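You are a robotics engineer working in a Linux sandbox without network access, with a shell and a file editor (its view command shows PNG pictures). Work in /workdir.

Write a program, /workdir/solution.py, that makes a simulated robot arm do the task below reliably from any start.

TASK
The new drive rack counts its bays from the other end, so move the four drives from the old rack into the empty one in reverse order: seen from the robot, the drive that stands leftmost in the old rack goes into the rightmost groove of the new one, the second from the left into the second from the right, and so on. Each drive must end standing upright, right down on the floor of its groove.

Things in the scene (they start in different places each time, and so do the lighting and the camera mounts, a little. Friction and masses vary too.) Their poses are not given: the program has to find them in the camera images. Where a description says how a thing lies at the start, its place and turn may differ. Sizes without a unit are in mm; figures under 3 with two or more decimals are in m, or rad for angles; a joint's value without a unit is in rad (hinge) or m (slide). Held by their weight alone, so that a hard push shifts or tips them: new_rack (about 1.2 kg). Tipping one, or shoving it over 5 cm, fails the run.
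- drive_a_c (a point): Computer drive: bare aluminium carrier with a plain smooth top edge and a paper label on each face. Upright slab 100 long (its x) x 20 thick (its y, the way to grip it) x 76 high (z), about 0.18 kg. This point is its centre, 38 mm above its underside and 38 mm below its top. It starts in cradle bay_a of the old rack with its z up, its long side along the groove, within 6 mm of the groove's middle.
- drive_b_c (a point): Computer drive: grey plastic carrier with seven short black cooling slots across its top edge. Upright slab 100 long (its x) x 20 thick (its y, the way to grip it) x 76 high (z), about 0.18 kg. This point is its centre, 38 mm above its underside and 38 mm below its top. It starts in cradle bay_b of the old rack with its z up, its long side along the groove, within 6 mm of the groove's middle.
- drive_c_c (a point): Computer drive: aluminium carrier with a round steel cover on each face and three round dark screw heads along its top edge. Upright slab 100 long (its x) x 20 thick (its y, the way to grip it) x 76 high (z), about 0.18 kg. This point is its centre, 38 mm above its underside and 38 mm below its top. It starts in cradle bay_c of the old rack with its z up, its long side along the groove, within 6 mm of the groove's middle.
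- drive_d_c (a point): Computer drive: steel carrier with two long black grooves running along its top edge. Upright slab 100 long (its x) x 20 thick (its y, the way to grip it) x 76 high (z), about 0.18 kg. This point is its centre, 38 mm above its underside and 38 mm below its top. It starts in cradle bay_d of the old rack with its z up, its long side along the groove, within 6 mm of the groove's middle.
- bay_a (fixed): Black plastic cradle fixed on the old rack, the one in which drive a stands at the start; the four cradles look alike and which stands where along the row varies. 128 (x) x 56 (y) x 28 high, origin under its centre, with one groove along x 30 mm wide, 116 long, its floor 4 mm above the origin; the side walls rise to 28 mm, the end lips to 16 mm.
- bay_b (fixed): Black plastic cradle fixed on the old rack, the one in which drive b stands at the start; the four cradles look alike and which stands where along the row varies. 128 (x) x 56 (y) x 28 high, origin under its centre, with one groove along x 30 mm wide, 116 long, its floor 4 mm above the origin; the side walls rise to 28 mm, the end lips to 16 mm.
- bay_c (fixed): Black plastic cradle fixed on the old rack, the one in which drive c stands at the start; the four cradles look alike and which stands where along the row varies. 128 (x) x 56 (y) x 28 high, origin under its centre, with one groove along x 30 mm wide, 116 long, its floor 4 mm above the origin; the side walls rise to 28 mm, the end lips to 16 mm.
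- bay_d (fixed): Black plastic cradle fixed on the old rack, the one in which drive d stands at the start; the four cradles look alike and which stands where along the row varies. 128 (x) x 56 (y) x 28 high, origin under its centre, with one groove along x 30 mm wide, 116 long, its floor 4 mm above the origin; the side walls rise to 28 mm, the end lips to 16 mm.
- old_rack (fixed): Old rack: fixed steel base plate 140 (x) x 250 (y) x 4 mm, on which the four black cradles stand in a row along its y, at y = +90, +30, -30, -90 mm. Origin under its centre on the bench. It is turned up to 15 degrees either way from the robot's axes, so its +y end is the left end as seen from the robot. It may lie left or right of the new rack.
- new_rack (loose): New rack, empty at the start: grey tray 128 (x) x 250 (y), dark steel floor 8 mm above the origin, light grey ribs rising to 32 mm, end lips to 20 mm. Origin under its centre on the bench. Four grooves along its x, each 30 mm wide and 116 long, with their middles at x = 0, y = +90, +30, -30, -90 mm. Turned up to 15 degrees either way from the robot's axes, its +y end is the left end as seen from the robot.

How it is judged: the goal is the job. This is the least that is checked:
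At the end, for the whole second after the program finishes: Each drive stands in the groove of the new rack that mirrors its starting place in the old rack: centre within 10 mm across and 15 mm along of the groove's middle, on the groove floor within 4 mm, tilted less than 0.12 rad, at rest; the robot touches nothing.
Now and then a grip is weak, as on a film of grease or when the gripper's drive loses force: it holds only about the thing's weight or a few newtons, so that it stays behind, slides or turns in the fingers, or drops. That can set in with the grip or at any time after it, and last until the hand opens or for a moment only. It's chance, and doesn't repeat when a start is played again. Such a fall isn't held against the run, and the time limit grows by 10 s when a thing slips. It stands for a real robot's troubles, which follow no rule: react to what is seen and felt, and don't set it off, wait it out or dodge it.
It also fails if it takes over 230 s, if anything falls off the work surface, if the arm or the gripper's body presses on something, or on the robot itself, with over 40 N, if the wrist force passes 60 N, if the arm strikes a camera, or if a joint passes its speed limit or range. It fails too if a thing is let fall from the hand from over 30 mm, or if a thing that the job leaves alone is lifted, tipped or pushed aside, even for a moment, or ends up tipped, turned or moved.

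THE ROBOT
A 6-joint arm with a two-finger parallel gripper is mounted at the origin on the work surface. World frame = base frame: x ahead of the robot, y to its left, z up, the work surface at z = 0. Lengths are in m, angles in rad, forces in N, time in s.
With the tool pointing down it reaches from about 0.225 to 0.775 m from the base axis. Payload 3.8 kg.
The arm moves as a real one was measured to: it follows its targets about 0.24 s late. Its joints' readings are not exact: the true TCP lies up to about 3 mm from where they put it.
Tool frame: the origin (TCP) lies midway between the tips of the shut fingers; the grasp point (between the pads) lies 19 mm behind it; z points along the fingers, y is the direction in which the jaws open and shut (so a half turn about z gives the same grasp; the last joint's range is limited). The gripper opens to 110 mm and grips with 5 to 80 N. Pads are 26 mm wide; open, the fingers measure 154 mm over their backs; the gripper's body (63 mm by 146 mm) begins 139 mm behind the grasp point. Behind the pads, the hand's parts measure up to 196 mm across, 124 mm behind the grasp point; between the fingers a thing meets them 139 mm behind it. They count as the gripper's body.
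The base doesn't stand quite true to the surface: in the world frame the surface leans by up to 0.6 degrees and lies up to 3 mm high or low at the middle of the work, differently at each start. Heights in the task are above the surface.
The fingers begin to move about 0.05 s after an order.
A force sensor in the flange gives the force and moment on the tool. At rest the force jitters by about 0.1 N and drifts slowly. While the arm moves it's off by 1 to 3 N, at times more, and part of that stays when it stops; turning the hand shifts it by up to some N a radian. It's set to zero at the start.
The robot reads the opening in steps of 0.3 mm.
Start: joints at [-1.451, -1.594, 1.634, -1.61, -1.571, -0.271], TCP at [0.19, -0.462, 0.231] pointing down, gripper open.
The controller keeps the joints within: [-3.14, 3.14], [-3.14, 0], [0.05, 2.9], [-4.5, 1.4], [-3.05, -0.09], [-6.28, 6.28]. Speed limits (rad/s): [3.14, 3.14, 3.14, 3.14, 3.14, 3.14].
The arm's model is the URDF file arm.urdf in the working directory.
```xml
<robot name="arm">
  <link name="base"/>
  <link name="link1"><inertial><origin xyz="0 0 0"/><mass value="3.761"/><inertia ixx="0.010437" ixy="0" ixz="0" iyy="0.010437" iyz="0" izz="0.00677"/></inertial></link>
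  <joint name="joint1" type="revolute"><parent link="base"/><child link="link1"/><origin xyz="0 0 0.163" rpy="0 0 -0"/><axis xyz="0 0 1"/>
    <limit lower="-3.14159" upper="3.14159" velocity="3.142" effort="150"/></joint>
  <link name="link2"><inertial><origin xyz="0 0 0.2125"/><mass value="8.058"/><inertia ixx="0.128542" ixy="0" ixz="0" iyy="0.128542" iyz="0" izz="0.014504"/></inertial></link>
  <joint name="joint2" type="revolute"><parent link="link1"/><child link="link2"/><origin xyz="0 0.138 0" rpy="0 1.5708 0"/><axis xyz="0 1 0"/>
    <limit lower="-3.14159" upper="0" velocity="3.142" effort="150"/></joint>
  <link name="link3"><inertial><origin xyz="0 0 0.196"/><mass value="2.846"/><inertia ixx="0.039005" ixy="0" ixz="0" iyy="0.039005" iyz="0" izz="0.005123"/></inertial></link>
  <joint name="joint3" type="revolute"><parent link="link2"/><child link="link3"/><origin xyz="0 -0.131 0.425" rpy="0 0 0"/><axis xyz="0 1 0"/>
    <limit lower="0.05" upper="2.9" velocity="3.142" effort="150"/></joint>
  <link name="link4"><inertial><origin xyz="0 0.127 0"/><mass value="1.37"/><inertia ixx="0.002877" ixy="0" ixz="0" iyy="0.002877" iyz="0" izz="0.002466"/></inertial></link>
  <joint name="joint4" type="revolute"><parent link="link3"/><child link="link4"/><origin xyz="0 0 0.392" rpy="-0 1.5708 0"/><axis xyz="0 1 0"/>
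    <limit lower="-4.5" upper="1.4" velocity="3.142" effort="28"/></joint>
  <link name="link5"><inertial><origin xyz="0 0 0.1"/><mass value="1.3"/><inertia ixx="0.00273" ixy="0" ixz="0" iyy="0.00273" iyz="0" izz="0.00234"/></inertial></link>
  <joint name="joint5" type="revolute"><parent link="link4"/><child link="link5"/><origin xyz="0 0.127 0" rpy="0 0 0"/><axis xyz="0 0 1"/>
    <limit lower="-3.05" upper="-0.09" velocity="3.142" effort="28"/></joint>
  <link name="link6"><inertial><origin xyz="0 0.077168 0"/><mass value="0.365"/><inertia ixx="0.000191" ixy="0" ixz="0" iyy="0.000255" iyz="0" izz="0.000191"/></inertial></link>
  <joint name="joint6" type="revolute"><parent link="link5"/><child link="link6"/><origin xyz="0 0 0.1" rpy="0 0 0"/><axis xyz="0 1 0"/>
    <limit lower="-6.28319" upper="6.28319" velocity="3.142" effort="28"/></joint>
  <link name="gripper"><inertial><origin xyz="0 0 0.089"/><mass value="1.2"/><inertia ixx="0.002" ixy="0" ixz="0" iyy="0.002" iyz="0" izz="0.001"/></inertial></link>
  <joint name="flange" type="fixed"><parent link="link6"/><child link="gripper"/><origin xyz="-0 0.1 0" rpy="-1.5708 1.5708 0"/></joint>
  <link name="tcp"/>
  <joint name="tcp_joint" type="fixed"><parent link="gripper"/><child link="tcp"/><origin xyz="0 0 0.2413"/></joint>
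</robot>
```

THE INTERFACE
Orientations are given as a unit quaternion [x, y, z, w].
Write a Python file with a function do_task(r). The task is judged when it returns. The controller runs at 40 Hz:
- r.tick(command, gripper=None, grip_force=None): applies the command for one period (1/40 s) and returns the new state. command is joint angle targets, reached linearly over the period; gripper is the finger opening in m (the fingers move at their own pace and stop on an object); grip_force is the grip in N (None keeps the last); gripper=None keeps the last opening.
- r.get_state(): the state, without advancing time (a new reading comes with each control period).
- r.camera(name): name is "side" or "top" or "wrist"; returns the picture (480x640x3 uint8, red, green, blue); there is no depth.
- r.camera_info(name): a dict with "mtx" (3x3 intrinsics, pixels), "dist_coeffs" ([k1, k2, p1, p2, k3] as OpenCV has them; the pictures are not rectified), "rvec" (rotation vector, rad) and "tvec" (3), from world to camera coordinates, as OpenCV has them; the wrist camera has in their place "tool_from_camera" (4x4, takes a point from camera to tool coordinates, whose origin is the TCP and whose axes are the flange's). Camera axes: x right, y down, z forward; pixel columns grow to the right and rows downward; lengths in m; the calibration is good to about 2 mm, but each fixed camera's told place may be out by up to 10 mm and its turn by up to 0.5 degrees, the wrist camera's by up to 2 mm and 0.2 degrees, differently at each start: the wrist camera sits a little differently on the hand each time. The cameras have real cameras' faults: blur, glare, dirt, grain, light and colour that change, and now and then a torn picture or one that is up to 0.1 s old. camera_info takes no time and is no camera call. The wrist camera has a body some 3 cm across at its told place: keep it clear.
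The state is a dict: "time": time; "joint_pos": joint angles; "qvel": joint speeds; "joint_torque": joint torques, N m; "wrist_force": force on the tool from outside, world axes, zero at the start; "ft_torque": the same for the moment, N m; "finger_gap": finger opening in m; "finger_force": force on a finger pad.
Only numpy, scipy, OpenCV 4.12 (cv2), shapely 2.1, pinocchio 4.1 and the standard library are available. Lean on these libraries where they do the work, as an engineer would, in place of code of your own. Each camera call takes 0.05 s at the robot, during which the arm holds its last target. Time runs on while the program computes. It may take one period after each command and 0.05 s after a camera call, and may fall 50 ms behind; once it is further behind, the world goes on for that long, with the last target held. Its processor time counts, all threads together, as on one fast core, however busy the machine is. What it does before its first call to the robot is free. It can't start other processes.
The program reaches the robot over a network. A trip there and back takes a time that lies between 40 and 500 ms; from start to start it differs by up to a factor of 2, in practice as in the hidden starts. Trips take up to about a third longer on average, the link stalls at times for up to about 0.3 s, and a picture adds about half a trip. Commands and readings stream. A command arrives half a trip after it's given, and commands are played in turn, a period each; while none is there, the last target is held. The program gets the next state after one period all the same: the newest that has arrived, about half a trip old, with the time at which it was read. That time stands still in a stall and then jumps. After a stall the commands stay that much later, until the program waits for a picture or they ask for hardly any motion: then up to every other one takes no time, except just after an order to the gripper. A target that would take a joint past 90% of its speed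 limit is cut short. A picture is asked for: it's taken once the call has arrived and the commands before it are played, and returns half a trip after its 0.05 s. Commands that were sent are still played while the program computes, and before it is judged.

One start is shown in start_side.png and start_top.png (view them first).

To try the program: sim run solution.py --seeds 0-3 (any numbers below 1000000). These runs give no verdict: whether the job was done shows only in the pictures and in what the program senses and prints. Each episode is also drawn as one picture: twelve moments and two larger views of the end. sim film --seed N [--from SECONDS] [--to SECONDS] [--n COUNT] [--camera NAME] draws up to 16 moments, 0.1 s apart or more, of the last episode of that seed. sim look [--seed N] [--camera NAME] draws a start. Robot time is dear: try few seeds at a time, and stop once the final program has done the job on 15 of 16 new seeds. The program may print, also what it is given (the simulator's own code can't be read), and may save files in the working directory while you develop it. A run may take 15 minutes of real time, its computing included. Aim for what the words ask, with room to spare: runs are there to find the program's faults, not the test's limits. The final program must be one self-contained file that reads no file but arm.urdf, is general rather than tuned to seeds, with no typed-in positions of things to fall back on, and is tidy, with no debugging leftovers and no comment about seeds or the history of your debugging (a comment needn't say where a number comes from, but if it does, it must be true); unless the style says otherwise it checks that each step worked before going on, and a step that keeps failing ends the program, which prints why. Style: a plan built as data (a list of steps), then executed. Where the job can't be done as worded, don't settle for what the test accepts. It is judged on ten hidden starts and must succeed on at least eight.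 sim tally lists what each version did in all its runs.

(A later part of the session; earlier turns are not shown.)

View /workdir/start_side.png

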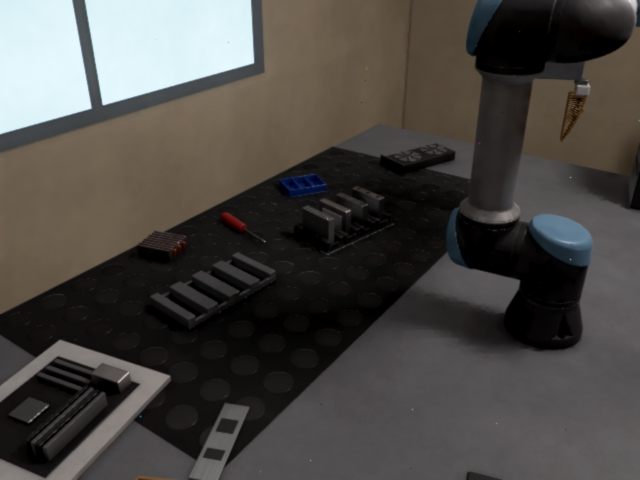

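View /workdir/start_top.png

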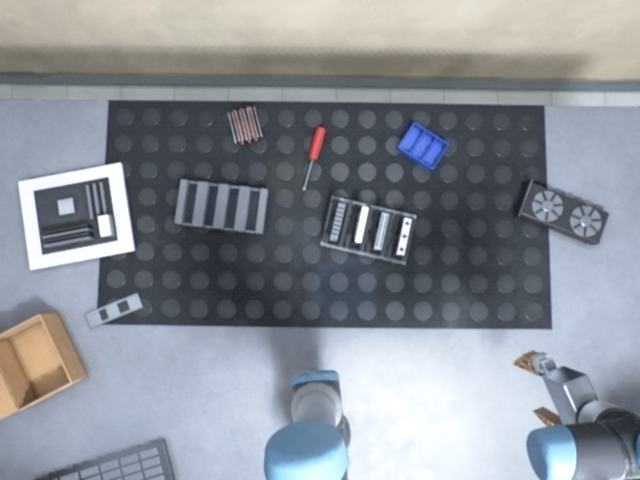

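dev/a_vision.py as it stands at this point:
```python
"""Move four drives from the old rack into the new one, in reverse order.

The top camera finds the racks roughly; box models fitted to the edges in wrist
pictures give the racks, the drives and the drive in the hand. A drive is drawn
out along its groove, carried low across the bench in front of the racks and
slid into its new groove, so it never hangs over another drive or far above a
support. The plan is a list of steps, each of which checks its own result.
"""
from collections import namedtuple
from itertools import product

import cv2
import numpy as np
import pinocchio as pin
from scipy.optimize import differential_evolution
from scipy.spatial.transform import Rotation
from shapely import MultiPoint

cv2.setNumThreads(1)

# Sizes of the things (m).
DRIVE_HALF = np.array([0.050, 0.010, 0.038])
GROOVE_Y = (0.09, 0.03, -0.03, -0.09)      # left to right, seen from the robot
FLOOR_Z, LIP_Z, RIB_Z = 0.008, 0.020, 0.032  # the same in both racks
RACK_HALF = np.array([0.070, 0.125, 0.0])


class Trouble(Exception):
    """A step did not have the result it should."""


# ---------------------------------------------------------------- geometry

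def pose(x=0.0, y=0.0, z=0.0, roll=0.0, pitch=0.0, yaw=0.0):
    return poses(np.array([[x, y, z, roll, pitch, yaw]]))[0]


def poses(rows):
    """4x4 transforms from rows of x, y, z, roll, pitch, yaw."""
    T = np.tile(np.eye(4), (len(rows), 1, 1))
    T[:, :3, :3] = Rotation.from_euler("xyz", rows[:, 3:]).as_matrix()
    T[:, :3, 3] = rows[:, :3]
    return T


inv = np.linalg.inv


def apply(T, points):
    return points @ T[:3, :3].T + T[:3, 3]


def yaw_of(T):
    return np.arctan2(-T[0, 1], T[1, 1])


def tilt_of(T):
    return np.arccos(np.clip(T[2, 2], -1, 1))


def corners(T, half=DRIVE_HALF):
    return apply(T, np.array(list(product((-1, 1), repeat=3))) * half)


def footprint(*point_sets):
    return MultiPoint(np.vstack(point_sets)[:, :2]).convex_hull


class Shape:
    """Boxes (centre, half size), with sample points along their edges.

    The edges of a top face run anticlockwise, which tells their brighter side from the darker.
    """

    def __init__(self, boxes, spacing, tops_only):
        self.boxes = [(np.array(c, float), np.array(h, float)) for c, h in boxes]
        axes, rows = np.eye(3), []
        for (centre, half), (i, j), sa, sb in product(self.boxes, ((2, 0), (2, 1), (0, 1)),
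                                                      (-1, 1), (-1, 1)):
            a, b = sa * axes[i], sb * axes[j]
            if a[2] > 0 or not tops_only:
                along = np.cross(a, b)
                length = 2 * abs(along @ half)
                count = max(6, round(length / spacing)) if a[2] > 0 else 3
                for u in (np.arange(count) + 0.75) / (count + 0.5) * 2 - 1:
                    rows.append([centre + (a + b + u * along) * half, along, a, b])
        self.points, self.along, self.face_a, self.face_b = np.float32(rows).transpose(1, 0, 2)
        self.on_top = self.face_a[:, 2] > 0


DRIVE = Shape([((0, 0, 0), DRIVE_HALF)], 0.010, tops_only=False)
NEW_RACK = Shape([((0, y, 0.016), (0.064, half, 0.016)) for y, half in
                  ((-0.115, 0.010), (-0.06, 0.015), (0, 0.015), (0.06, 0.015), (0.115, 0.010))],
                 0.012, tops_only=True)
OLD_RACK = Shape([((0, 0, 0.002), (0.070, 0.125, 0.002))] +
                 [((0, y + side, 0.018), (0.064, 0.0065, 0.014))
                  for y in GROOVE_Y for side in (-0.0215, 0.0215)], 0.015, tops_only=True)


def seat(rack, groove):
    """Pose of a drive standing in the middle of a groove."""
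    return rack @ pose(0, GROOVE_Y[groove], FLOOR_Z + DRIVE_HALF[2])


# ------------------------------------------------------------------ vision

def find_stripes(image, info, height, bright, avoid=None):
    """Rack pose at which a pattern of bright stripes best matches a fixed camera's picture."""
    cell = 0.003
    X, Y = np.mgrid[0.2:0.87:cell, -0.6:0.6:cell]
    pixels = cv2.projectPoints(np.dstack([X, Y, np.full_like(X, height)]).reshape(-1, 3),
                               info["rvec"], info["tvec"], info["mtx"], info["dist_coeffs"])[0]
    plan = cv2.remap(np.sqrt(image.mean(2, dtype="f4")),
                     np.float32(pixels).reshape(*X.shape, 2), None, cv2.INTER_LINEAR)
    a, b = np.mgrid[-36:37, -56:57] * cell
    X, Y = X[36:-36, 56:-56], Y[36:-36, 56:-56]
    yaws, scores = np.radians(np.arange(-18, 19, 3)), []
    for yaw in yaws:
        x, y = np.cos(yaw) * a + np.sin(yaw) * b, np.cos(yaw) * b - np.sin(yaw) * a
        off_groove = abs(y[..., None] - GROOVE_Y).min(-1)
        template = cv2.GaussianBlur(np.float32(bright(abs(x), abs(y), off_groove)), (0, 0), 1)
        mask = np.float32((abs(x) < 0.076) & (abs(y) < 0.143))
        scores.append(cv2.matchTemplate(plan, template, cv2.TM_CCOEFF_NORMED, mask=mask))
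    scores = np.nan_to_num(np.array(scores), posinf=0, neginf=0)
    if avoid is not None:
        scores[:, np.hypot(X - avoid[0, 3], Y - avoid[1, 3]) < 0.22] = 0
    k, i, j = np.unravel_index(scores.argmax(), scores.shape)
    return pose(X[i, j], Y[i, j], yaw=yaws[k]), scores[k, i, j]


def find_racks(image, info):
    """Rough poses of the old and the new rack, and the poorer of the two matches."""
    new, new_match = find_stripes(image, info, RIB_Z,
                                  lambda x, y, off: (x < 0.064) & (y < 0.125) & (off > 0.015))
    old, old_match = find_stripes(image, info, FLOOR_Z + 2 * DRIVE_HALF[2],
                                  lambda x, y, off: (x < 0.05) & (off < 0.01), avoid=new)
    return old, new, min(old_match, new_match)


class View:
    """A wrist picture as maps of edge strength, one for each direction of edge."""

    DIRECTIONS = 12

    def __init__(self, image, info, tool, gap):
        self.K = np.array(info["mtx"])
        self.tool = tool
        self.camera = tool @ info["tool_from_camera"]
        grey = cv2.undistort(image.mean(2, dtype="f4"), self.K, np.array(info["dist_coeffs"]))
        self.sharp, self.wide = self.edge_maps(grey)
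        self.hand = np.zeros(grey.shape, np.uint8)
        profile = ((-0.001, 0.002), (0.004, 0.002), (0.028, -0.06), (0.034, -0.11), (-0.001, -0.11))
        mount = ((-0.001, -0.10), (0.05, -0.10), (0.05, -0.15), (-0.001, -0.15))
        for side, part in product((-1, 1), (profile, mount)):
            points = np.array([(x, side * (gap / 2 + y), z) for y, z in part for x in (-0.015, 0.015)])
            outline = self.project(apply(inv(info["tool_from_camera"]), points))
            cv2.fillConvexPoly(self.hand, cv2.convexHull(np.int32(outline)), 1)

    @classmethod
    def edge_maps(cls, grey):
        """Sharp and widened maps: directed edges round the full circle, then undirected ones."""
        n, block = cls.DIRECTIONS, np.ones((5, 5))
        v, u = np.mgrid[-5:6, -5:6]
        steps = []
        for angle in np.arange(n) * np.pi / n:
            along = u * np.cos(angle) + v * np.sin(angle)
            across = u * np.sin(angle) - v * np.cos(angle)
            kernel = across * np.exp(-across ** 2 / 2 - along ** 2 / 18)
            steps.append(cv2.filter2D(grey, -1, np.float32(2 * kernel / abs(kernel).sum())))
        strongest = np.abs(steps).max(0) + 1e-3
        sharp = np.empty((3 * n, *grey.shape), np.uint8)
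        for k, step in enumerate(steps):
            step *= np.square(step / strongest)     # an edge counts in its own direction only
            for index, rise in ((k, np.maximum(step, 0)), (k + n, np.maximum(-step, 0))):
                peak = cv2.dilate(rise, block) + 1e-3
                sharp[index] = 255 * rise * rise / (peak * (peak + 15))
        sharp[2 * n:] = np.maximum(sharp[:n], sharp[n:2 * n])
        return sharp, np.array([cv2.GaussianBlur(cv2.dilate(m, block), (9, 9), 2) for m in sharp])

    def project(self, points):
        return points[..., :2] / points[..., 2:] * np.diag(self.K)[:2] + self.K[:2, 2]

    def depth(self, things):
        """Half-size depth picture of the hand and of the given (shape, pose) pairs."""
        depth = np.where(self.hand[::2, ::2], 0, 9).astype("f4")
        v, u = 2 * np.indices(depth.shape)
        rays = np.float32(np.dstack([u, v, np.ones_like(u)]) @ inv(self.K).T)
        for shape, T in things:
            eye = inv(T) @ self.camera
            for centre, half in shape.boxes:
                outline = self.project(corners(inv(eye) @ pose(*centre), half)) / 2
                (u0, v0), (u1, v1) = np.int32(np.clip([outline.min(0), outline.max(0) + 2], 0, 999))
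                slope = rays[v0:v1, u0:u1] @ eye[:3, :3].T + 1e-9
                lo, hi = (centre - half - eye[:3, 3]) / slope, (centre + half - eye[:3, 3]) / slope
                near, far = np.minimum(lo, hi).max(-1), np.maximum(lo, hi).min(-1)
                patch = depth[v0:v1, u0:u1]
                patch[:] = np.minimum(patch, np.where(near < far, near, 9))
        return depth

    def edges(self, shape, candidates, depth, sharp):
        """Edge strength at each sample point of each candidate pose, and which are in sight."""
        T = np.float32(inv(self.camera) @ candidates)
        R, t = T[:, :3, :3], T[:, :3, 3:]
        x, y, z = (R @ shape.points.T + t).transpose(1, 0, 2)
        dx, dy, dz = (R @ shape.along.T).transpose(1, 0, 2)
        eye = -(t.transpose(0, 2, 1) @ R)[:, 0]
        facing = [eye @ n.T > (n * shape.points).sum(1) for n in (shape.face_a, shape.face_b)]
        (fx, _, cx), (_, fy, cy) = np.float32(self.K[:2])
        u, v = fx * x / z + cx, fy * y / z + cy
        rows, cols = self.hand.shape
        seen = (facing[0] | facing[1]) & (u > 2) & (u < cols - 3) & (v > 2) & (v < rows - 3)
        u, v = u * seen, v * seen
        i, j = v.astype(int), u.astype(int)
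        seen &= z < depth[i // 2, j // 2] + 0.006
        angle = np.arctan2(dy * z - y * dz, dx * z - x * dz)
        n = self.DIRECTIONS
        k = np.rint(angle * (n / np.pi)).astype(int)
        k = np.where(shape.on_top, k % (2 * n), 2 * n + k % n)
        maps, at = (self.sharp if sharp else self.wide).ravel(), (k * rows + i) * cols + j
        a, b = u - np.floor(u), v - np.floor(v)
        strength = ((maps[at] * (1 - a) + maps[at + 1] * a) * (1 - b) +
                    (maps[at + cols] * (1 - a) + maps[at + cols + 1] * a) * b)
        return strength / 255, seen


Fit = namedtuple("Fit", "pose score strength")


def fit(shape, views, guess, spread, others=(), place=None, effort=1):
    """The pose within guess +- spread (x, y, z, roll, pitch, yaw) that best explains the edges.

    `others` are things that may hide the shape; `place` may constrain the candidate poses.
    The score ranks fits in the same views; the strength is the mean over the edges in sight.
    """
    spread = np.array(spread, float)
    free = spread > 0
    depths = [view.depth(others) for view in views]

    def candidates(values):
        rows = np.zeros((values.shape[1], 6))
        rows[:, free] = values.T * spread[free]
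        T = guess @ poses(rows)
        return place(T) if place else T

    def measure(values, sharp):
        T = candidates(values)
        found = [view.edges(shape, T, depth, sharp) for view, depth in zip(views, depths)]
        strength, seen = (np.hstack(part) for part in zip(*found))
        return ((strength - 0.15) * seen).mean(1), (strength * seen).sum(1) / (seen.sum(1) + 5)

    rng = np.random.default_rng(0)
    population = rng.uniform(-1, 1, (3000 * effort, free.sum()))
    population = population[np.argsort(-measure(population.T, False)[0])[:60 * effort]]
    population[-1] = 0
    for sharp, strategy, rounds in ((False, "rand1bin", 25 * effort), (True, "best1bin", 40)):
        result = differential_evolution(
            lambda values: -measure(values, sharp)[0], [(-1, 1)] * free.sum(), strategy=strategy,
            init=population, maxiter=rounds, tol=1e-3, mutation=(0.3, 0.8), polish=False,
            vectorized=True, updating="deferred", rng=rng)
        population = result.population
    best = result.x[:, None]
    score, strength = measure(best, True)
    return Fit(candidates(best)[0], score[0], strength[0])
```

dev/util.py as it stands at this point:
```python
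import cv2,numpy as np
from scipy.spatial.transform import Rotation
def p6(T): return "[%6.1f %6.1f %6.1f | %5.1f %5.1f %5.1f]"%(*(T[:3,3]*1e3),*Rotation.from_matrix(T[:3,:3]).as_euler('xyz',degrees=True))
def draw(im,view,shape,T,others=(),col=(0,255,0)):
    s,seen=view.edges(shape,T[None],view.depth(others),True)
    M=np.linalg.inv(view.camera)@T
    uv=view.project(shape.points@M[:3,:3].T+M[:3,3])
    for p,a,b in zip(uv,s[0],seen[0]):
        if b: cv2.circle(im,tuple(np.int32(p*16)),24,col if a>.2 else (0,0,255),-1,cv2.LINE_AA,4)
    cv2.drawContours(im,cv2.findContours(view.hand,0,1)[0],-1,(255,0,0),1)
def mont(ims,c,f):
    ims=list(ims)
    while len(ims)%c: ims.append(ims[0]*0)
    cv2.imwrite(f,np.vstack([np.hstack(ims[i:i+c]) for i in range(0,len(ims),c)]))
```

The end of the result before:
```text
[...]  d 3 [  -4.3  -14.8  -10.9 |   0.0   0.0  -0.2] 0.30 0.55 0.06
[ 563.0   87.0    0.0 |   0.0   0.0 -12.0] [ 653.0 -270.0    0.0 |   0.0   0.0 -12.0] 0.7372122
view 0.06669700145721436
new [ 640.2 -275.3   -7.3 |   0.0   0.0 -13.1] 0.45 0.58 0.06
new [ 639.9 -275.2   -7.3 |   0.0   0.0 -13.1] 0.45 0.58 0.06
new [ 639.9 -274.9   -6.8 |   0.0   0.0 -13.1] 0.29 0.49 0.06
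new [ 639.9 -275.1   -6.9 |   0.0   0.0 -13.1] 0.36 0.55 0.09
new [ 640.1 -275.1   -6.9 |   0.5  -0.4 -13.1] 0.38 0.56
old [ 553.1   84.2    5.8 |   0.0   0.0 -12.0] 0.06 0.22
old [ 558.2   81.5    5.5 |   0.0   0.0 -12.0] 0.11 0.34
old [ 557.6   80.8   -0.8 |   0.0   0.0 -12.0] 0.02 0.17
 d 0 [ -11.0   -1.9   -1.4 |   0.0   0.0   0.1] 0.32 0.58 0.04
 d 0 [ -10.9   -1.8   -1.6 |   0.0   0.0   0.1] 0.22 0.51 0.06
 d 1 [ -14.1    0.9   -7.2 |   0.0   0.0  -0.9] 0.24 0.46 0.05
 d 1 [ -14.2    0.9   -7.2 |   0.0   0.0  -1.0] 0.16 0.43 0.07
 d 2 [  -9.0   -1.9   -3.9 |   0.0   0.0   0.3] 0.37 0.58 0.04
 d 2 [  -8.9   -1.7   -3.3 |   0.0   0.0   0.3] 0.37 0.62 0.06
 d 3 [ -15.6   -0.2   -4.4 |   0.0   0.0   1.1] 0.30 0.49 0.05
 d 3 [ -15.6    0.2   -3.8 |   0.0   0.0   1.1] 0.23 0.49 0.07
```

```bash
cd /workdir; python3 - <<'E'
import cv2,numpy as np,pickle,glob
m=cv2.imread('dev/m.png')
c=[m[20:260,150:290],m[120:360,650:790],m[490:730,300:440],m[580:820,780:920],m[990:1230,280:420],m[1090:1330,760:900]]
cv2.imwrite('dev/m2.png',np.vstack([np.hstack([cv2.resize(a,None,fx=3.3,fy=3.3,interpolation=cv2.INTER_CUBIC) for a in c[i:i+3]]) for i in (0,3)]))
E
```

View /workdir/dev/m2.png

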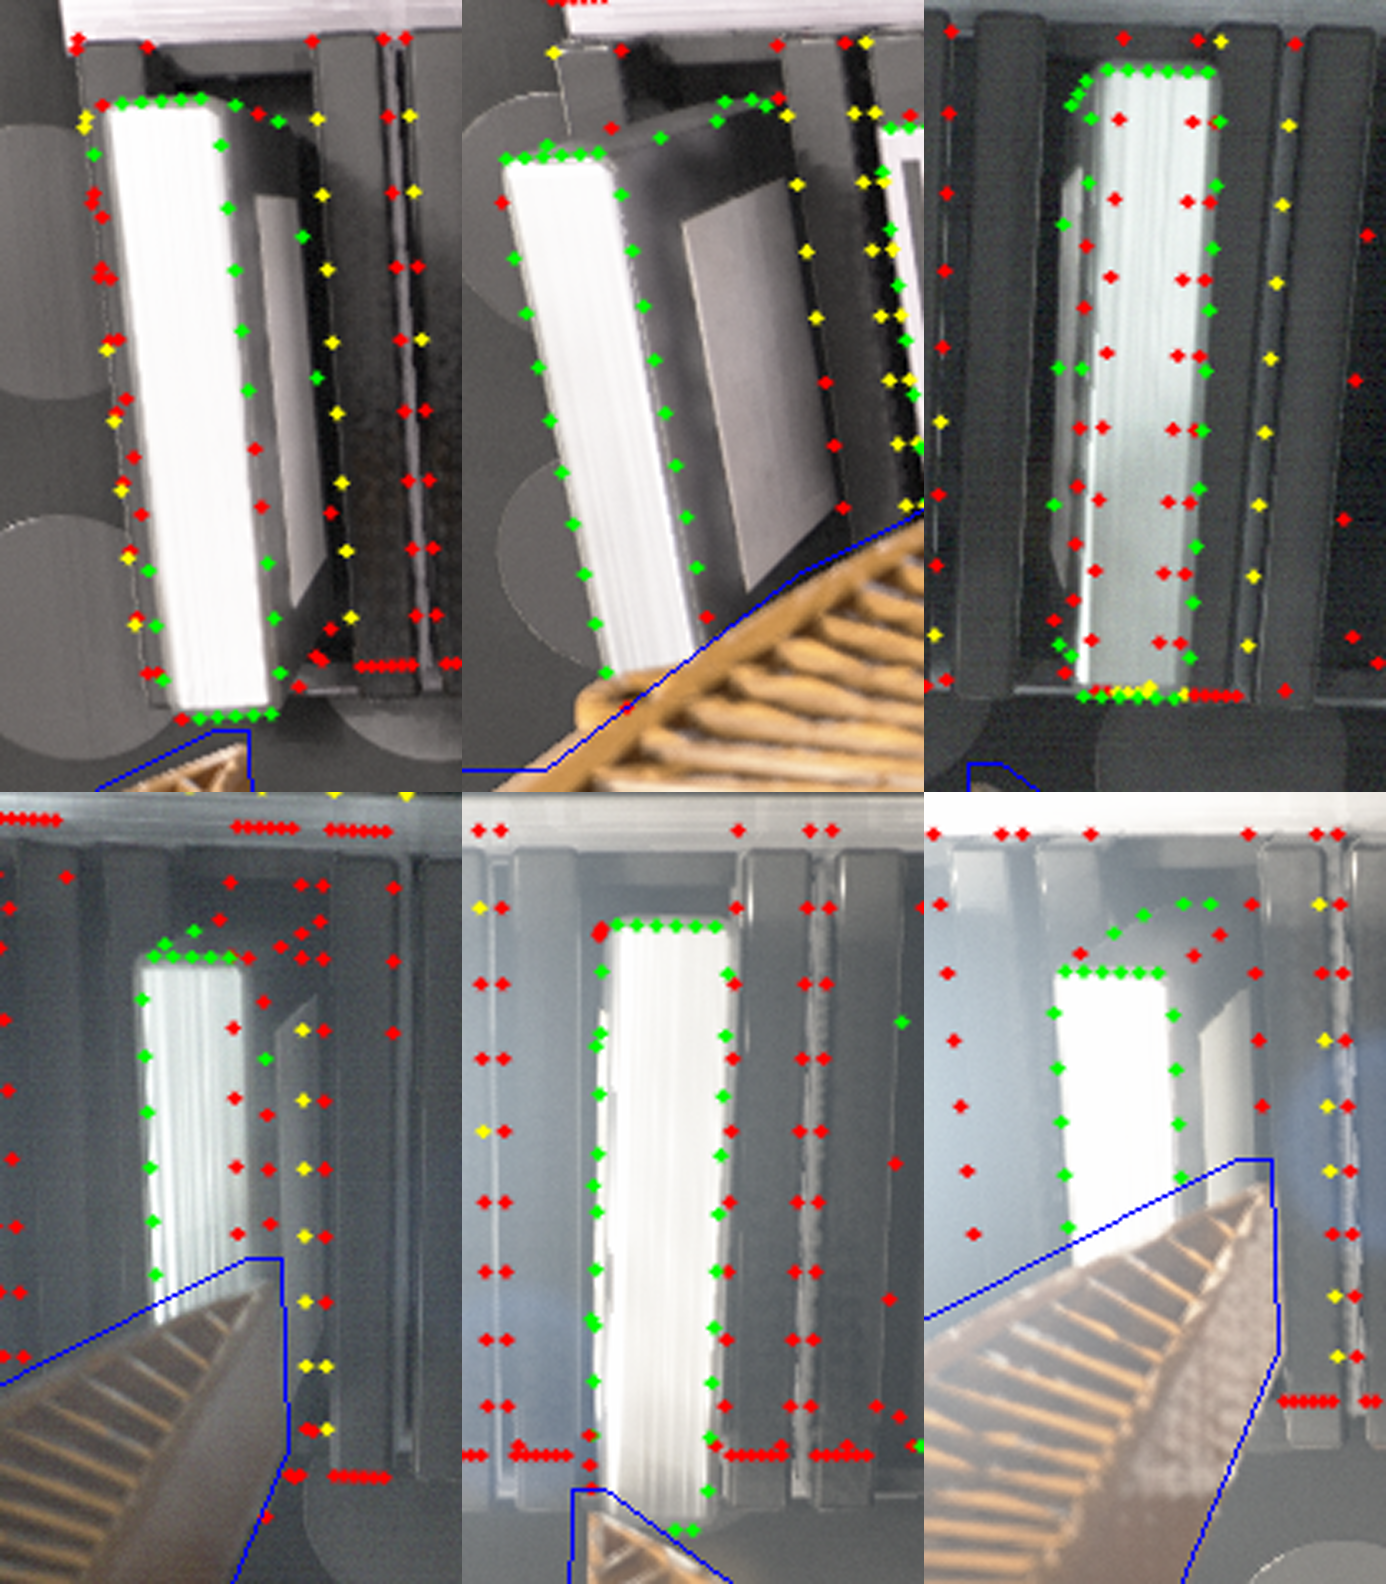

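```bash
cd /workdir; python3 - <<'E'
s=open('dev/a_vision.py').read()
s=s.replace("def __init__(self, boxes, spacing, tops_only):","def __init__(self, boxes, spacing=0.010, tops_only=False, bright=True, bevel=0.0):")
s=s.replace("rows.append([centre + (a + b + u * along) * half, along, a, b])","point = centre + (a + b + u * along) * half - b * bevel * (a[2] > 0)\n                    rows.append([point, along, a, b])")
s=s.replace("self.on_top = self.face_a[:, 2] > 0","self.directed = (self.face_a[:, 2] > 0) & bright").replace("shape.on_top","shape.directed")
s=s.replace("The edges of a top face run anticlockwise, which tells their brighter side from the darker.","The edges of a bright top face run anticlockwise, which tells their lighter side.")
s=s.replace("DRIVE = Shape([((0, 0, 0), DRIVE_HALF)], 0.010, tops_only=False)","DRIVE_SHAPES = [Shape([((0, 0, 0), DRIVE_HALF)], bevel=bevel) for bevel in (0.0002, 0.0014)]")
s=s.replace("(-0.0215, 0.0215)], 0.015, tops_only=True)","(-0.0215, 0.0215)],\n                 0.015, tops_only=True, bright=False)")
open('dev/a_vision.py','w').write(s)
E
cat > dev/b_arm.py <<'E'

# --------------------------------------------------------------------- arm

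PERIOD = 1 / 40
DOWN = pose(pitch=np.pi)        # fingers down, camera on the side away from the base
OPEN_GAP, WIDE_GAP = 0.044, 0.110
FIRM_GRIP, LIGHT_GRIP = 30.0, 8.0
BUMP_FORCE = 12.0


class Arm:
    """Straight guarded tool moves, the gripper and the wrist camera."""

    def __init__(self, robot):
        self.model = pin.buildModelFromUrdf("arm.urdf")
        self.data = self.model.createData()
        self.frame = self.model.getFrameId("tcp")
        self.robot = robot
        self.state = robot.get_state()
        self.q = np.array(self.state["joint_pos"])
        self.width = None       # width of what is being held

    def forward(self, q):
        pin.framesForwardKinematics(self.model, self.data, np.asarray(q))
        return self.data.oMf[self.frame].homogeneous.copy()

    def inverse(self, T, q):
        for _ in range(20):
            error = pin.log6(pin.SE3(inv(self.forward(q)) @ T)).vector
            if abs(error).max() < 1e-6:
                margin = np.minimum(q - self.model.lowerPositionLimit, self.model.upperPositionLimit - q)
                if margin.min() > 0.03:
                    return q
                break
            jacobian = pin.computeFrameJacobian(self.model, self.data, q, self.frame, pin.LOCAL)
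            q = q + np.linalg.lstsq(jacobian, error, rcond=1e-3)[0]
        raise Trouble("the pose is out of reach")

    @property
    def target(self):
        return self.forward(self.q)

    @property
    def tool(self):
        return self.forward(self.state["joint_pos"])

    @property
    def force(self):
        return np.array(self.state["wrist_force"])

    @property
    def gap(self):
        return self.state["finger_gap"]

    def tick(self, **gripper):
        self.state = self.robot.tick(self.q, **gripper)
        if self.width and self.gap < self.width - 0.005:
            self.width = None
            raise Trouble("the drive slipped out of the fingers")

    def line(self, q, goal, speed):
        """Joint targets, one a period, for a straight move that starts and ends gently."""
        start = self.forward(q)
        shift = goal[:3, 3] - start[:3, 3]
        turn = pin.log3(goal[:3, :3] @ start[:3, :3].T)
        length, angle = np.linalg.norm(shift), np.linalg.norm(turn)
        count = int((max(length / speed, angle / 0.7) + 0.3) / PERIOD)
        path = []
        for u in (1 - np.cos(np.pi * np.arange(1, count + 1) / count)) / 2:
            q = self.inverse(pin.SE3(pin.exp3(u * turn) @ start[:3, :3],
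                                     start[:3, 3] + u * shift).homogeneous, q)
            path.append(q)
        if abs(np.diff(path, axis=0)).max() > 2.4 * PERIOD:
            return self.line(path[0], goal, speed / 2)
        return path

    def move(self, goal, speed, limit=BUMP_FORCE):
        """Move in a straight line; on a bump, go back to where it was felt."""
        before = self.force
        for self.q in self.line(self.q, goal, speed):
            self.tick()
            if np.linalg.norm(self.force - before) > limit:
                self.halt()
                raise Trouble("the hand bumped into something")

    def halt(self):
        self.move(self.tool, 0.3, limit=np.inf)
        self.settle()

    def wait(self, seconds):
        for _ in range(round(seconds / PERIOD)):
            self.tick()

    def settle(self, tolerance=0.0005):
        for _ in range(round(3 / PERIOD)):
            self.tick()
            if abs(self.tool - self.target)[:3].max() < tolerance:
                return

    def fingers(self, gap, force=None):
        """Order an opening and wait until the fingers have reached it or stopped on something."""
        self.tick(gripper=gap, grip_force=force)
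        pressing = 0
        for _ in range(round(2.5 / PERIOD)):
            self.tick()
            pressing = pressing + 1 if gap < self.gap and self.state["finger_force"] > 0.3 else 0
            if abs(self.gap - gap) < 0.002 or pressing > 12:
                return

    def look(self):
        self.wait(0.6)
        image = self.robot.camera("wrist")
        self.tick()
        return View(image, self.robot.camera_info("wrist"), self.tool, self.gap)

E
cat > dev/c_job.py <<'E'

# --------------------------------------------------------------------- job

GRASP = pose(z=DRIVE_HALF[2] - 0.046) @ DOWN    # fingertips 46 mm below the drive's top
HOVER_Z = 0.125                 # fingertips well above a standing drive
CROSS_Z = LIP_Z + 0.009         # underside of a drive as it crosses an end lip
CARRY_Z = 0.014                 # underside of a drive above the open bench
DOOR_X = -0.135                 # centre of a drive just outside its groove
GOOD_FIT = 0.33                 # least edge strength of a believable fit


def at_height(T, z):
    return pose(z=z - T[2, 3]) @ T


def upright(T):
    return pose(*T[:3, 3], yaw=yaw_of(T))


class Drive:
    def __init__(self, source, shape, T):
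        self.groove = len(GROOVE_Y) - 1 - source
        self.shape = shape
        self.pose = T
        self.disturbed = False


class Job:
    """What is known of the scene, and the steps that act on it."""

    def __init__(self, robot):
        self.robot = robot
        self.arm = Arm(robot)
        self.old = self.new = None
        self.drives = []
        self.held = None        # pose of the held drive in the tool frame

    def things(self, without=None):
        return ([(OLD_RACK, self.old), (NEW_RACK, self.new)] +
                [(drive.shape, drive.pose) for drive in self.drives if drive is not without])

    def bench_z(self, T):
        """Height of the bench under a pose, interpolated between the racks."""
        span = self.new[:3, 3] - self.old[:3, 3]
        share = (T[:2, 3] - self.old[:2, 3]) @ span[:2] / (span[:2] @ span[:2])
        return self.old[2, 3] + share * span[2]

    def rack_under(self, T, margin=0.0):
        for rack in (self.new, self.old):
            if footprint(corners(T)).distance(footprint(corners(rack, RACK_HALF))) <= margin:
                return rack
        return None

    def resting_pose(self, T):
        """Where an upright drive comes to rest if lowered from this pose."""
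        rack = self.rack_under(T)
        if rack is None:
            return at_height(upright(T), self.bench_z(T) + DRIVE_HALF[2])
        x, y = (inv(rack) @ T)[:2, 3]
        support = apply(rack, np.array([x, y, FLOOR_Z if abs(x) < 0.009 else LIP_Z]))
        return at_height(upright(T), support[2] + DRIVE_HALF[2])

    def hover(self, T, x=0.0, y=0.0):
        """Take the empty hand to above a point given in the frame of T."""
        arm = self.arm
        if arm.target[2, 3] < HOVER_Z - 0.001:
            arm.move(at_height(arm.target, HOVER_Z), 0.12)
        arm.move(at_height(upright(T) @ pose(x, y) @ DOWN, HOVER_Z), 0.25)

    def look_from(self, T, x, y):
        self.hover(T, x, y)
        return self.arm.look()

    def refit_new_rack(self, views, without=None):
        others = [(d.shape, d.pose) for d in self.drives if d is not without]
        found = fit(NEW_RACK, views, self.new, (0.02, 0.02, 0, 0, 0, 0.1), others)
        if found.strength < GOOD_FIT:
            raise Trouble("the new rack is not clearly seen")
        self.new = found.pose

    def check_hold(self, drive):
        """Measure the drive in the hand; it must sit as it was gripped."""
        view = self.arm.look()
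        expected = view.tool @ self.held
        found = max((fit(drive.shape, [view], expected, spread) for spread in
                     ((0.003, 0.004, 0.003, 0, 0.03, 0.01), (0.02, 0.004, 0.03, 0, 0.4, 0.01))),
                    key=lambda f: f.score)
        drive.pose = found.pose
        self.held = inv(view.tool) @ found.pose
        if found.strength < GOOD_FIT:
            raise Trouble("the drive is not clearly seen in the hand")
        slip = abs(corners(inv(expected) @ found.pose) - corners(pose()))[:, [0, 2]].max()
        if slip > 0.005:
            raise Trouble(f"the drive slid {slip * 1000:.0f} mm in the fingers")
        return view

    def move_drive(self, T, speed, **guard):
        """Take the held drive's centre to T, with the hand square to T."""
        self.arm.move(T @ DOWN @ pose(*-self.held[:3, 3]), speed, **guard)

    def route(self, start, goal):
        """Way points across the bench, round the near side of the racks."""
        racks = [corners(rack, RACK_HALF) for rack in (self.old, self.new)]
        lane = np.vstack(racks)[:, 0].min() - 0.07
        first, last = (pose(min(0, lane - T[0, 3])) @ T for T in (start, goal))
        for vias in ([], [first], [last], [first, last]):
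            way = [start, *vias, goal]
            if all(footprint(corners(a), corners(b)).distance(footprint(rack)) > 0.007
                   for a, b in zip(way, way[1:]) for rack in racks):
                return [at_height(T, self.bench_z(T) + CARRY_Z + DRIVE_HALF[2]) for T in way]
        raise Trouble("there is no free way to the new rack")

    def feel_down(self, reach):
        """Creep down until the drive is felt to be supported."""
        arm = self.arm
        arm.settle()
        start, before = arm.target, arm.force[2]
        for depth in np.arange(0, reach + 0.003, 0.004 * PERIOD):
            arm.q = arm.inverse(pose(z=-min(depth, reach)) @ start, arm.q)
            arm.tick()
            if arm.force[2] - before > 2.5:
                arm.move(at_height(start, arm.tool[2, 3]), 0.05, limit=np.inf)
                return True
        return False

    def let_go(self, drive, gap=OPEN_GAP):
        arm = self.arm
        drive.pose = arm.target @ self.held
        arm.width = self.held = None
        for opening in np.linspace(arm.gap, arm.gap + 0.006, 12):
            arm.tick(gripper=opening)
        arm.fingers(gap, FIRM_GRIP)
        if arm.gap < gap - 0.004:
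            raise Trouble("the fingers did not open")

    # The steps of the plan.

    def find_racks(self):
        self.old, self.new, match = find_racks(self.robot.camera("top"), self.robot.camera_info("top"))
        if match < 0.5:
            raise Trouble("the top camera does not show both racks")
        self.arm.tick(gripper=OPEN_GAP, grip_force=FIRM_GRIP)

    def survey_new_rack(self):
        views = [self.look_from(self.new, -0.05, y) for y in (-0.02, 0.06)]
        found = fit(NEW_RACK, views, self.new, (0.03, 0.03, 0.012, 0, 0, 0.08), effort=2)
        found = fit(NEW_RACK, views, found.pose, (0.002, 0.002, 0.003, 0.014, 0.014, 0.01))
        if found.strength < GOOD_FIT:
            raise Trouble("the new rack is not clearly seen")
        self.new = found.pose

    def survey_old_rack(self):
        views = [self.look_from(self.old, -0.055, y) for y in (-0.01, 0.055)]
        self.drives = []
        for bay in range(len(GROOVE_Y)):
            found, shape = max(((fit(shape, views, seat(self.old, bay),
                                     (0.03, 0.028, 0.012, 0, 0, 0.1)), shape)
                                for shape in DRIVE_SHAPES), key=lambda pair: pair[0].score)
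            if found.strength < GOOD_FIT:
                raise Trouble(f"drive {bay + 1} is not clearly seen")
            self.drives.append(Drive(bay, shape, found.pose))
        x, y, z = np.mean([drive.pose[:3, 3] for drive in self.drives], 0)
        guess = pose(x, y, z - FLOOR_Z - DRIVE_HALF[2],
                     yaw=np.mean([yaw_of(drive.pose) for drive in self.drives]))
        self.old = guess
        self.old = fit(OLD_RACK, views, guess, (0, 0.003, 0, 0, 0, 0.03), self.things()).pose

    def locate(self, number):
        drive = self.drives[number]
        if not drive.disturbed:
            return
        views = [self.look_from(drive.pose, -0.06, y) for y in (-0.02, 0.06)]
        guess = self.resting_pose(drive.pose)
        found = max((fit(drive.shape, views, guess, spread, self.things(drive), effort=2) for spread in
                     ((0.06, 0.03, 0.012, 0, 0, 0.4), (0.05, 0.01, 0.015, 0.05, 0.45, 0.1))),
                    key=lambda f: f.score)
        if found.strength < GOOD_FIT:
            raise Trouble("the drive is not to be seen")
        drive.pose = found.pose
        drive.disturbed = False

    def grip(self, number):
        arm, drive = self.arm, self.drives[number]
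        grasp = drive.pose @ GRASP
        self.hover(drive.pose)
        arm.wait(0.2)
        arm.move(grasp, 0.07)
        arm.wait(0.4)
        drive.disturbed = True
        self.held = inv(GRASP)
        arm.fingers(0.0, FIRM_GRIP)
        if abs(arm.gap - 2 * DRIVE_HALF[1]) > 0.004:
            raise Trouble(f"the fingers closed to {arm.gap * 1000:.0f} mm")
        arm.width = arm.gap

    def lift(self, number):
        drive = self.drives[number]
        rack = self.rack_under(drive.pose, 0.01)
        if rack is None:
            goal = pose(z=CARRY_Z) @ upright(drive.pose)
        else:
            x, y = (inv(rack) @ drive.pose)[:2, 3]
            goal = rack @ pose(x, min(GROOVE_Y, key=lambda g: abs(g - y)), CROSS_Z + DRIVE_HALF[2])
        self.move_drive(goal, 0.05)
        self.check_hold(drive)

    def carry(self, number):
        drive = self.drives[number]
        start, rack = upright(drive.pose), self.rack_under(drive.pose, 0.01)
        door = self.new @ pose(DOOR_X, GROOVE_Y[drive.groove], CROSS_Z + DRIVE_HALF[2])
        if rack is not None:
            y = (inv(rack) @ drive.pose)[1, 3]
            start = rack @ pose(DOOR_X, min(GROOVE_Y, key=lambda g: abs(g - y)), CROSS_Z + DRIVE_HALF[2])
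            self.move_drive(start, 0.12)
        for point in [*self.route(start, door), door]:
            self.move_drive(point, 0.18)
        self.refit_new_rack([self.check_hold(drive)])

    def insert(self, number):
        drive = self.drives[number]
        goal = seat(self.new, drive.groove)
        for x in (DOOR_X, 0):
            self.move_drive(goal @ pose(x, 0, CROSS_Z - FLOOR_Z), 0.10)
        self.refit_new_rack([self.check_hold(drive)])

    def set_down(self, number):
        drive = self.drives[number]
        self.arm.tick(grip_force=LIGHT_GRIP)
        self.move_drive(seat(self.new, drive.groove) @ pose(z=0.003), 0.03)
        if not self.feel_down(0.008):
            raise Trouble("the groove's floor was not felt")
        self.let_go(drive)

    def confirm(self, number):
        drive = self.drives[number]
        views = [self.look_from(seat(self.new, drive.groove), -0.055, 0.02)]
        self.refit_new_rack(views)
        goal = seat(self.new, drive.groove)
        found = fit(drive.shape, views, goal, (0.012, 0.008, 0.008, 0, 0.12, 0.08), self.things(drive))
        drive.pose = found.pose
        error = inv(goal) @ found.pose
        x, y, z = error[:3, 3] * 1000
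        report = f"{x:+.1f} mm along, {y:+.1f} across, {z:+.1f} up, tilt {tilt_of(error):.2f}"
        if found.strength < GOOD_FIT or abs(x) > 9 or abs(y) > 6.5 or abs(z) > 4 or tilt_of(error) > 0.07:
            raise Trouble(f"the drive is not seated ({report})")
        print(f"drive {number + 1} stands in groove {drive.groove + 1}: {report}")

    def recover(self, number):
        """After trouble: put down whatever is still in the hand, where it is."""
        if self.held is None:
            return
        arm, drive = self.arm, self.drives[number]
        arm.width = None
        if arm.gap < 0.015:
            drive.pose, self.held = arm.tool @ self.held, None
            arm.move(at_height(arm.target, HOVER_Z), 0.12, limit=np.inf)
            arm.fingers(OPEN_GAP)
            return
        arm.tick(grip_force=LIGHT_GRIP)
        self.move_drive(self.resting_pose(arm.target @ self.held) @ pose(z=-0.001), 0.02, limit=np.inf)
        arm.settle()
        self.let_go(drive)


# -------------------------------------------------------------------- plan

Step = namedtuple("Step", "action args resume")     # resume: the action to go back to after trouble
MAX_TRIES = 4


def build_plan():
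    plan = [Step(action, (), Job.find_racks)
            for action in (Job.find_racks, Job.survey_new_rack, Job.survey_old_rack)]
    for number in range(len(GROOVE_Y)):
        plan += [Step(action, (number,), Job.locate) for action in
                 (Job.locate, Job.grip, Job.lift, Job.carry, Job.insert, Job.set_down, Job.confirm)]
    return plan


def do_task(r):
    job, plan = Job(r), build_plan()
    failures, index = [0] * len(plan), 0
    while index < len(plan):
        step = plan[index]
        try:
            step.action(job, *step.args)
            index += 1
        except Trouble as trouble:
            print(f"{job.arm.state['time']:.0f} s, {step.action.__name__}{step.args}: {trouble}")
            if step.args:
                job.recover(*step.args)
            failures[index] += 1
            if failures[index] == MAX_TRIES:
                print("giving up")
                return
            index = [s[:2] for s in plan].index((step.resume, step.args))
E
cat > dev/z_log.py <<'E'

import pickle as _pk, time as _tm, traceback as _tb
_L=dict(st=[],im=[],fits=[],steps=[])
def _p6(T): return "[%6.1f %6.1f %6.1f | %5.1f %5.1f %5.1f]"%(*(T[:3,3]*1e3),*Rotation.from_matrix(T[:3,:3]).as_euler('xyz',degrees=True))
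_HOOK=[None]
class _R:
    def __init__(s,r): s.r=r; s.camera_info=r.camera_info; s.get_state=r.get_state
    def tick(s,q,**k):
        if _HOOK[0]: k=_HOOK[0](k)
        st=s.r.tick(q,**k);_L['st'].append(np.r_[st['time'],st['joint_pos'],st['wrist_force'],st['ft_torque'],st['finger_gap'],st['finger_force'],q]);return st
    def camera(s,n):
        im=s.r.camera(n);_L['im'].append((n,s.r.get_state(),im));return im
_fit=fit;_vi=View.__init__
def _vinit(s,image,info,tool,gap): _vi(s,image,info,tool,gap); s.rec=(len(_L['im'])-1,tool,gap)
View.__init__=_vinit
def fit(shape,views,guess,spread,others=(),**k):
    F=_fit(shape,views,guess,spread,others,**k)
    _L['fits'].append(dict(step=len(_L['steps'])-1,shape=vars(shape),views=[v.rec for v in views],guess=guess,spread=spread,others=[(vars(a),b) for a,b in others],F=tuple(F)));return F
def _wrap(n):
    f=getattr(Job,n)
    def g(s,*a,**k): _L['steps'].append((n,[x for x in a if isinstance(x,int)],len(_L['st']),s.arm.state['time'])); return f(s,*a,**k)
    g.__name__=n;setattr(Job,n,g)
for _n in {s.action.__name__ for s in build_plan()}|{'recover'}: _wrap(_n)
_do=do_task
def do_task(r):
    _L['info']={c:r.camera_info(c) for c in('top','side','wrist')}
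    try: _do(_R(r))
    except Exception: print(_tb.format_exc())
    finally:
        f='dev/logs/%d.pkl'%(_tm.time()*100%1e7);print('LOG',f);_pk.dump(_L,open(f,'wb'))
E
cat > dev/mk.sh <<'E'
cd /workdir; mkdir -p dev/logs; cat dev/a_vision.py dev/b_arm.py dev/c_job.py > solution.py; cat solution.py dev/z_log.py > dev/run.py
E
cat > dev/show.py <<'E'
import sys,pickle;sys.path.insert(0,'.')
from solution import *
from util import *
def mk(d):
    s=Shape.__new__(Shape);s.__dict__.update(d);return s
def name(s): return {1:'drive',5:'new',9:'old'}.get(len(s['boxes']),'?')
class RR:
    def get_state(s): return dict(joint_pos=np.zeros(6))
A=Arm(RR())
def load(n): return pickle.load(open('dev/logs/%s.pkl'%n,'rb'))
if __name__=="__main__":
  L=load(sys.argv[1]);mode=sys.argv[2];t0,t1=map(float,sys.argv[3:5]) if len(sys.argv)>3 else (0,999)
  if mode=='fits':
    for i,s in enumerate(L['steps']):
        if not t0<=s[3]<=t1: continue
        print('%.1f'%s[3],s[0],s[1])
        for f in L['fits']:
            if f['step']==i: print('     ',name(f['shape']),p6(f['F'][0]),p6(inv(f['guess'])@f['F'][0]),'%.2f %.2f'%f['F'][1:3])
  if mode=='st':
    S=np.array(L['st']);S=S[(S[:,0]>t0)&(S[:,0]<t1)][::int(sys.argv[5])]
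    for s in S: print('%.2f'%s[0],(A.forward(s[1:7])[:3,3]*1e3).round(1),'cz %.1f'%(A.forward(s[15:])[2,3]*1e3),s[7:10].round(1),s[10:13].round(2),'gap %.1f f %.1f'%(s[13]*1e3,s[14]))
  if mode=='im':
    I={};best={}
    for f in L['fits']:
        key=(f['step'],name(f['shape']),f['views'][0][0],f['guess'][1,3] if L['steps'][f['step']][0] in('survey_old_rack','inspect') else 0)
        if key not in best or f['F'][1]>best[key]['F'][1]: best[key]=f
    for k,(n,st,im) in enumerate(L['im']):
        if t0<=st['time']<=t1: I[k]=im[...,::-1].copy();cv2.putText(I[k],'%.1f'%st['time'],(5,20),0,.7,(0,255,255),2)
    for f in best.values():
        for k,T,g in f['views']:
            if k in I: draw(I[k],View(L['im'][k][2],L['info']['wrist'],T,g),mk(f['shape']),f['F'][0],[(mk(a),b) for a,b in f['others']])
    mont(list(I.values())[:9],3,'dev/m.png')
E
sh dev/mk.sh; time sim run dev/run.py --seeds 1-2
```

```text
seed 1: ran (126.52 s, 5.8 s of it while the program computed)
  peaks (forces smoothed over 0.04 s; joint_speed as a share of its limit): {'wrist_N': 19.63, 'joint_speed': 0.35}
  printed:
    40 s, confirm(0,): the drive is not seated (+2.9 mm along, +0.4 across, +5.3 up, tilt 0.09)
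    50 s, lift(0,): the drive slid 21 mm in the fingers
    68 s, carry(0,): the drive is not clearly seen in the hand
    86 s, lift(0,): the drive is not clearly seen in the hand
    103 s, lift(0,): the drive is not clearly seen in the hand
    119 s, lift(0,): the drive is not clearly seen in the hand
    giving up
    LOG dev/logs/8814512.pkl
seed 2: ran (160.59 s, 7.93 s of it while the program computed)
  peaks (forces smoothed over 0.04 s; joint_speed as a share of its limit): {'wrist_N': 17.91, 'joint_speed': 0.2}
  printed:
    38 s, confirm(0,): the drive is not seated (+2.8 mm along, -0.6 across, +4.3 up, tilt 0.07)
    64 s, confirm(0,): the drive is not seated (+2.2 mm along, -0.6 across, +5.1 up, tilt 0.07)
    74 s, lift(0,): the drive slid 21 mm in the fingers
    105 s, confirm(0,): the drive is not seated (+2.2 mm along, -0.6 across, +5.1 up, tilt 0.07)
    130 s, set_down(0,): the groove's floor was not felt
    159 s, confirm(0,): the drive is not seated (+2.0 mm along, -0.5 across, +4.1 up, tilt 0.06)
    giving up
    LOG dev/logs/8815875.pkl
seed 1 drawn, picture: /workdir/pics/film_6_1.png
seed 2 drawn, picture: /workdir/pics/film_6_2.png
2 run

real	1m19.455s
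user	0m0.028s
sys	0m0.000s
```

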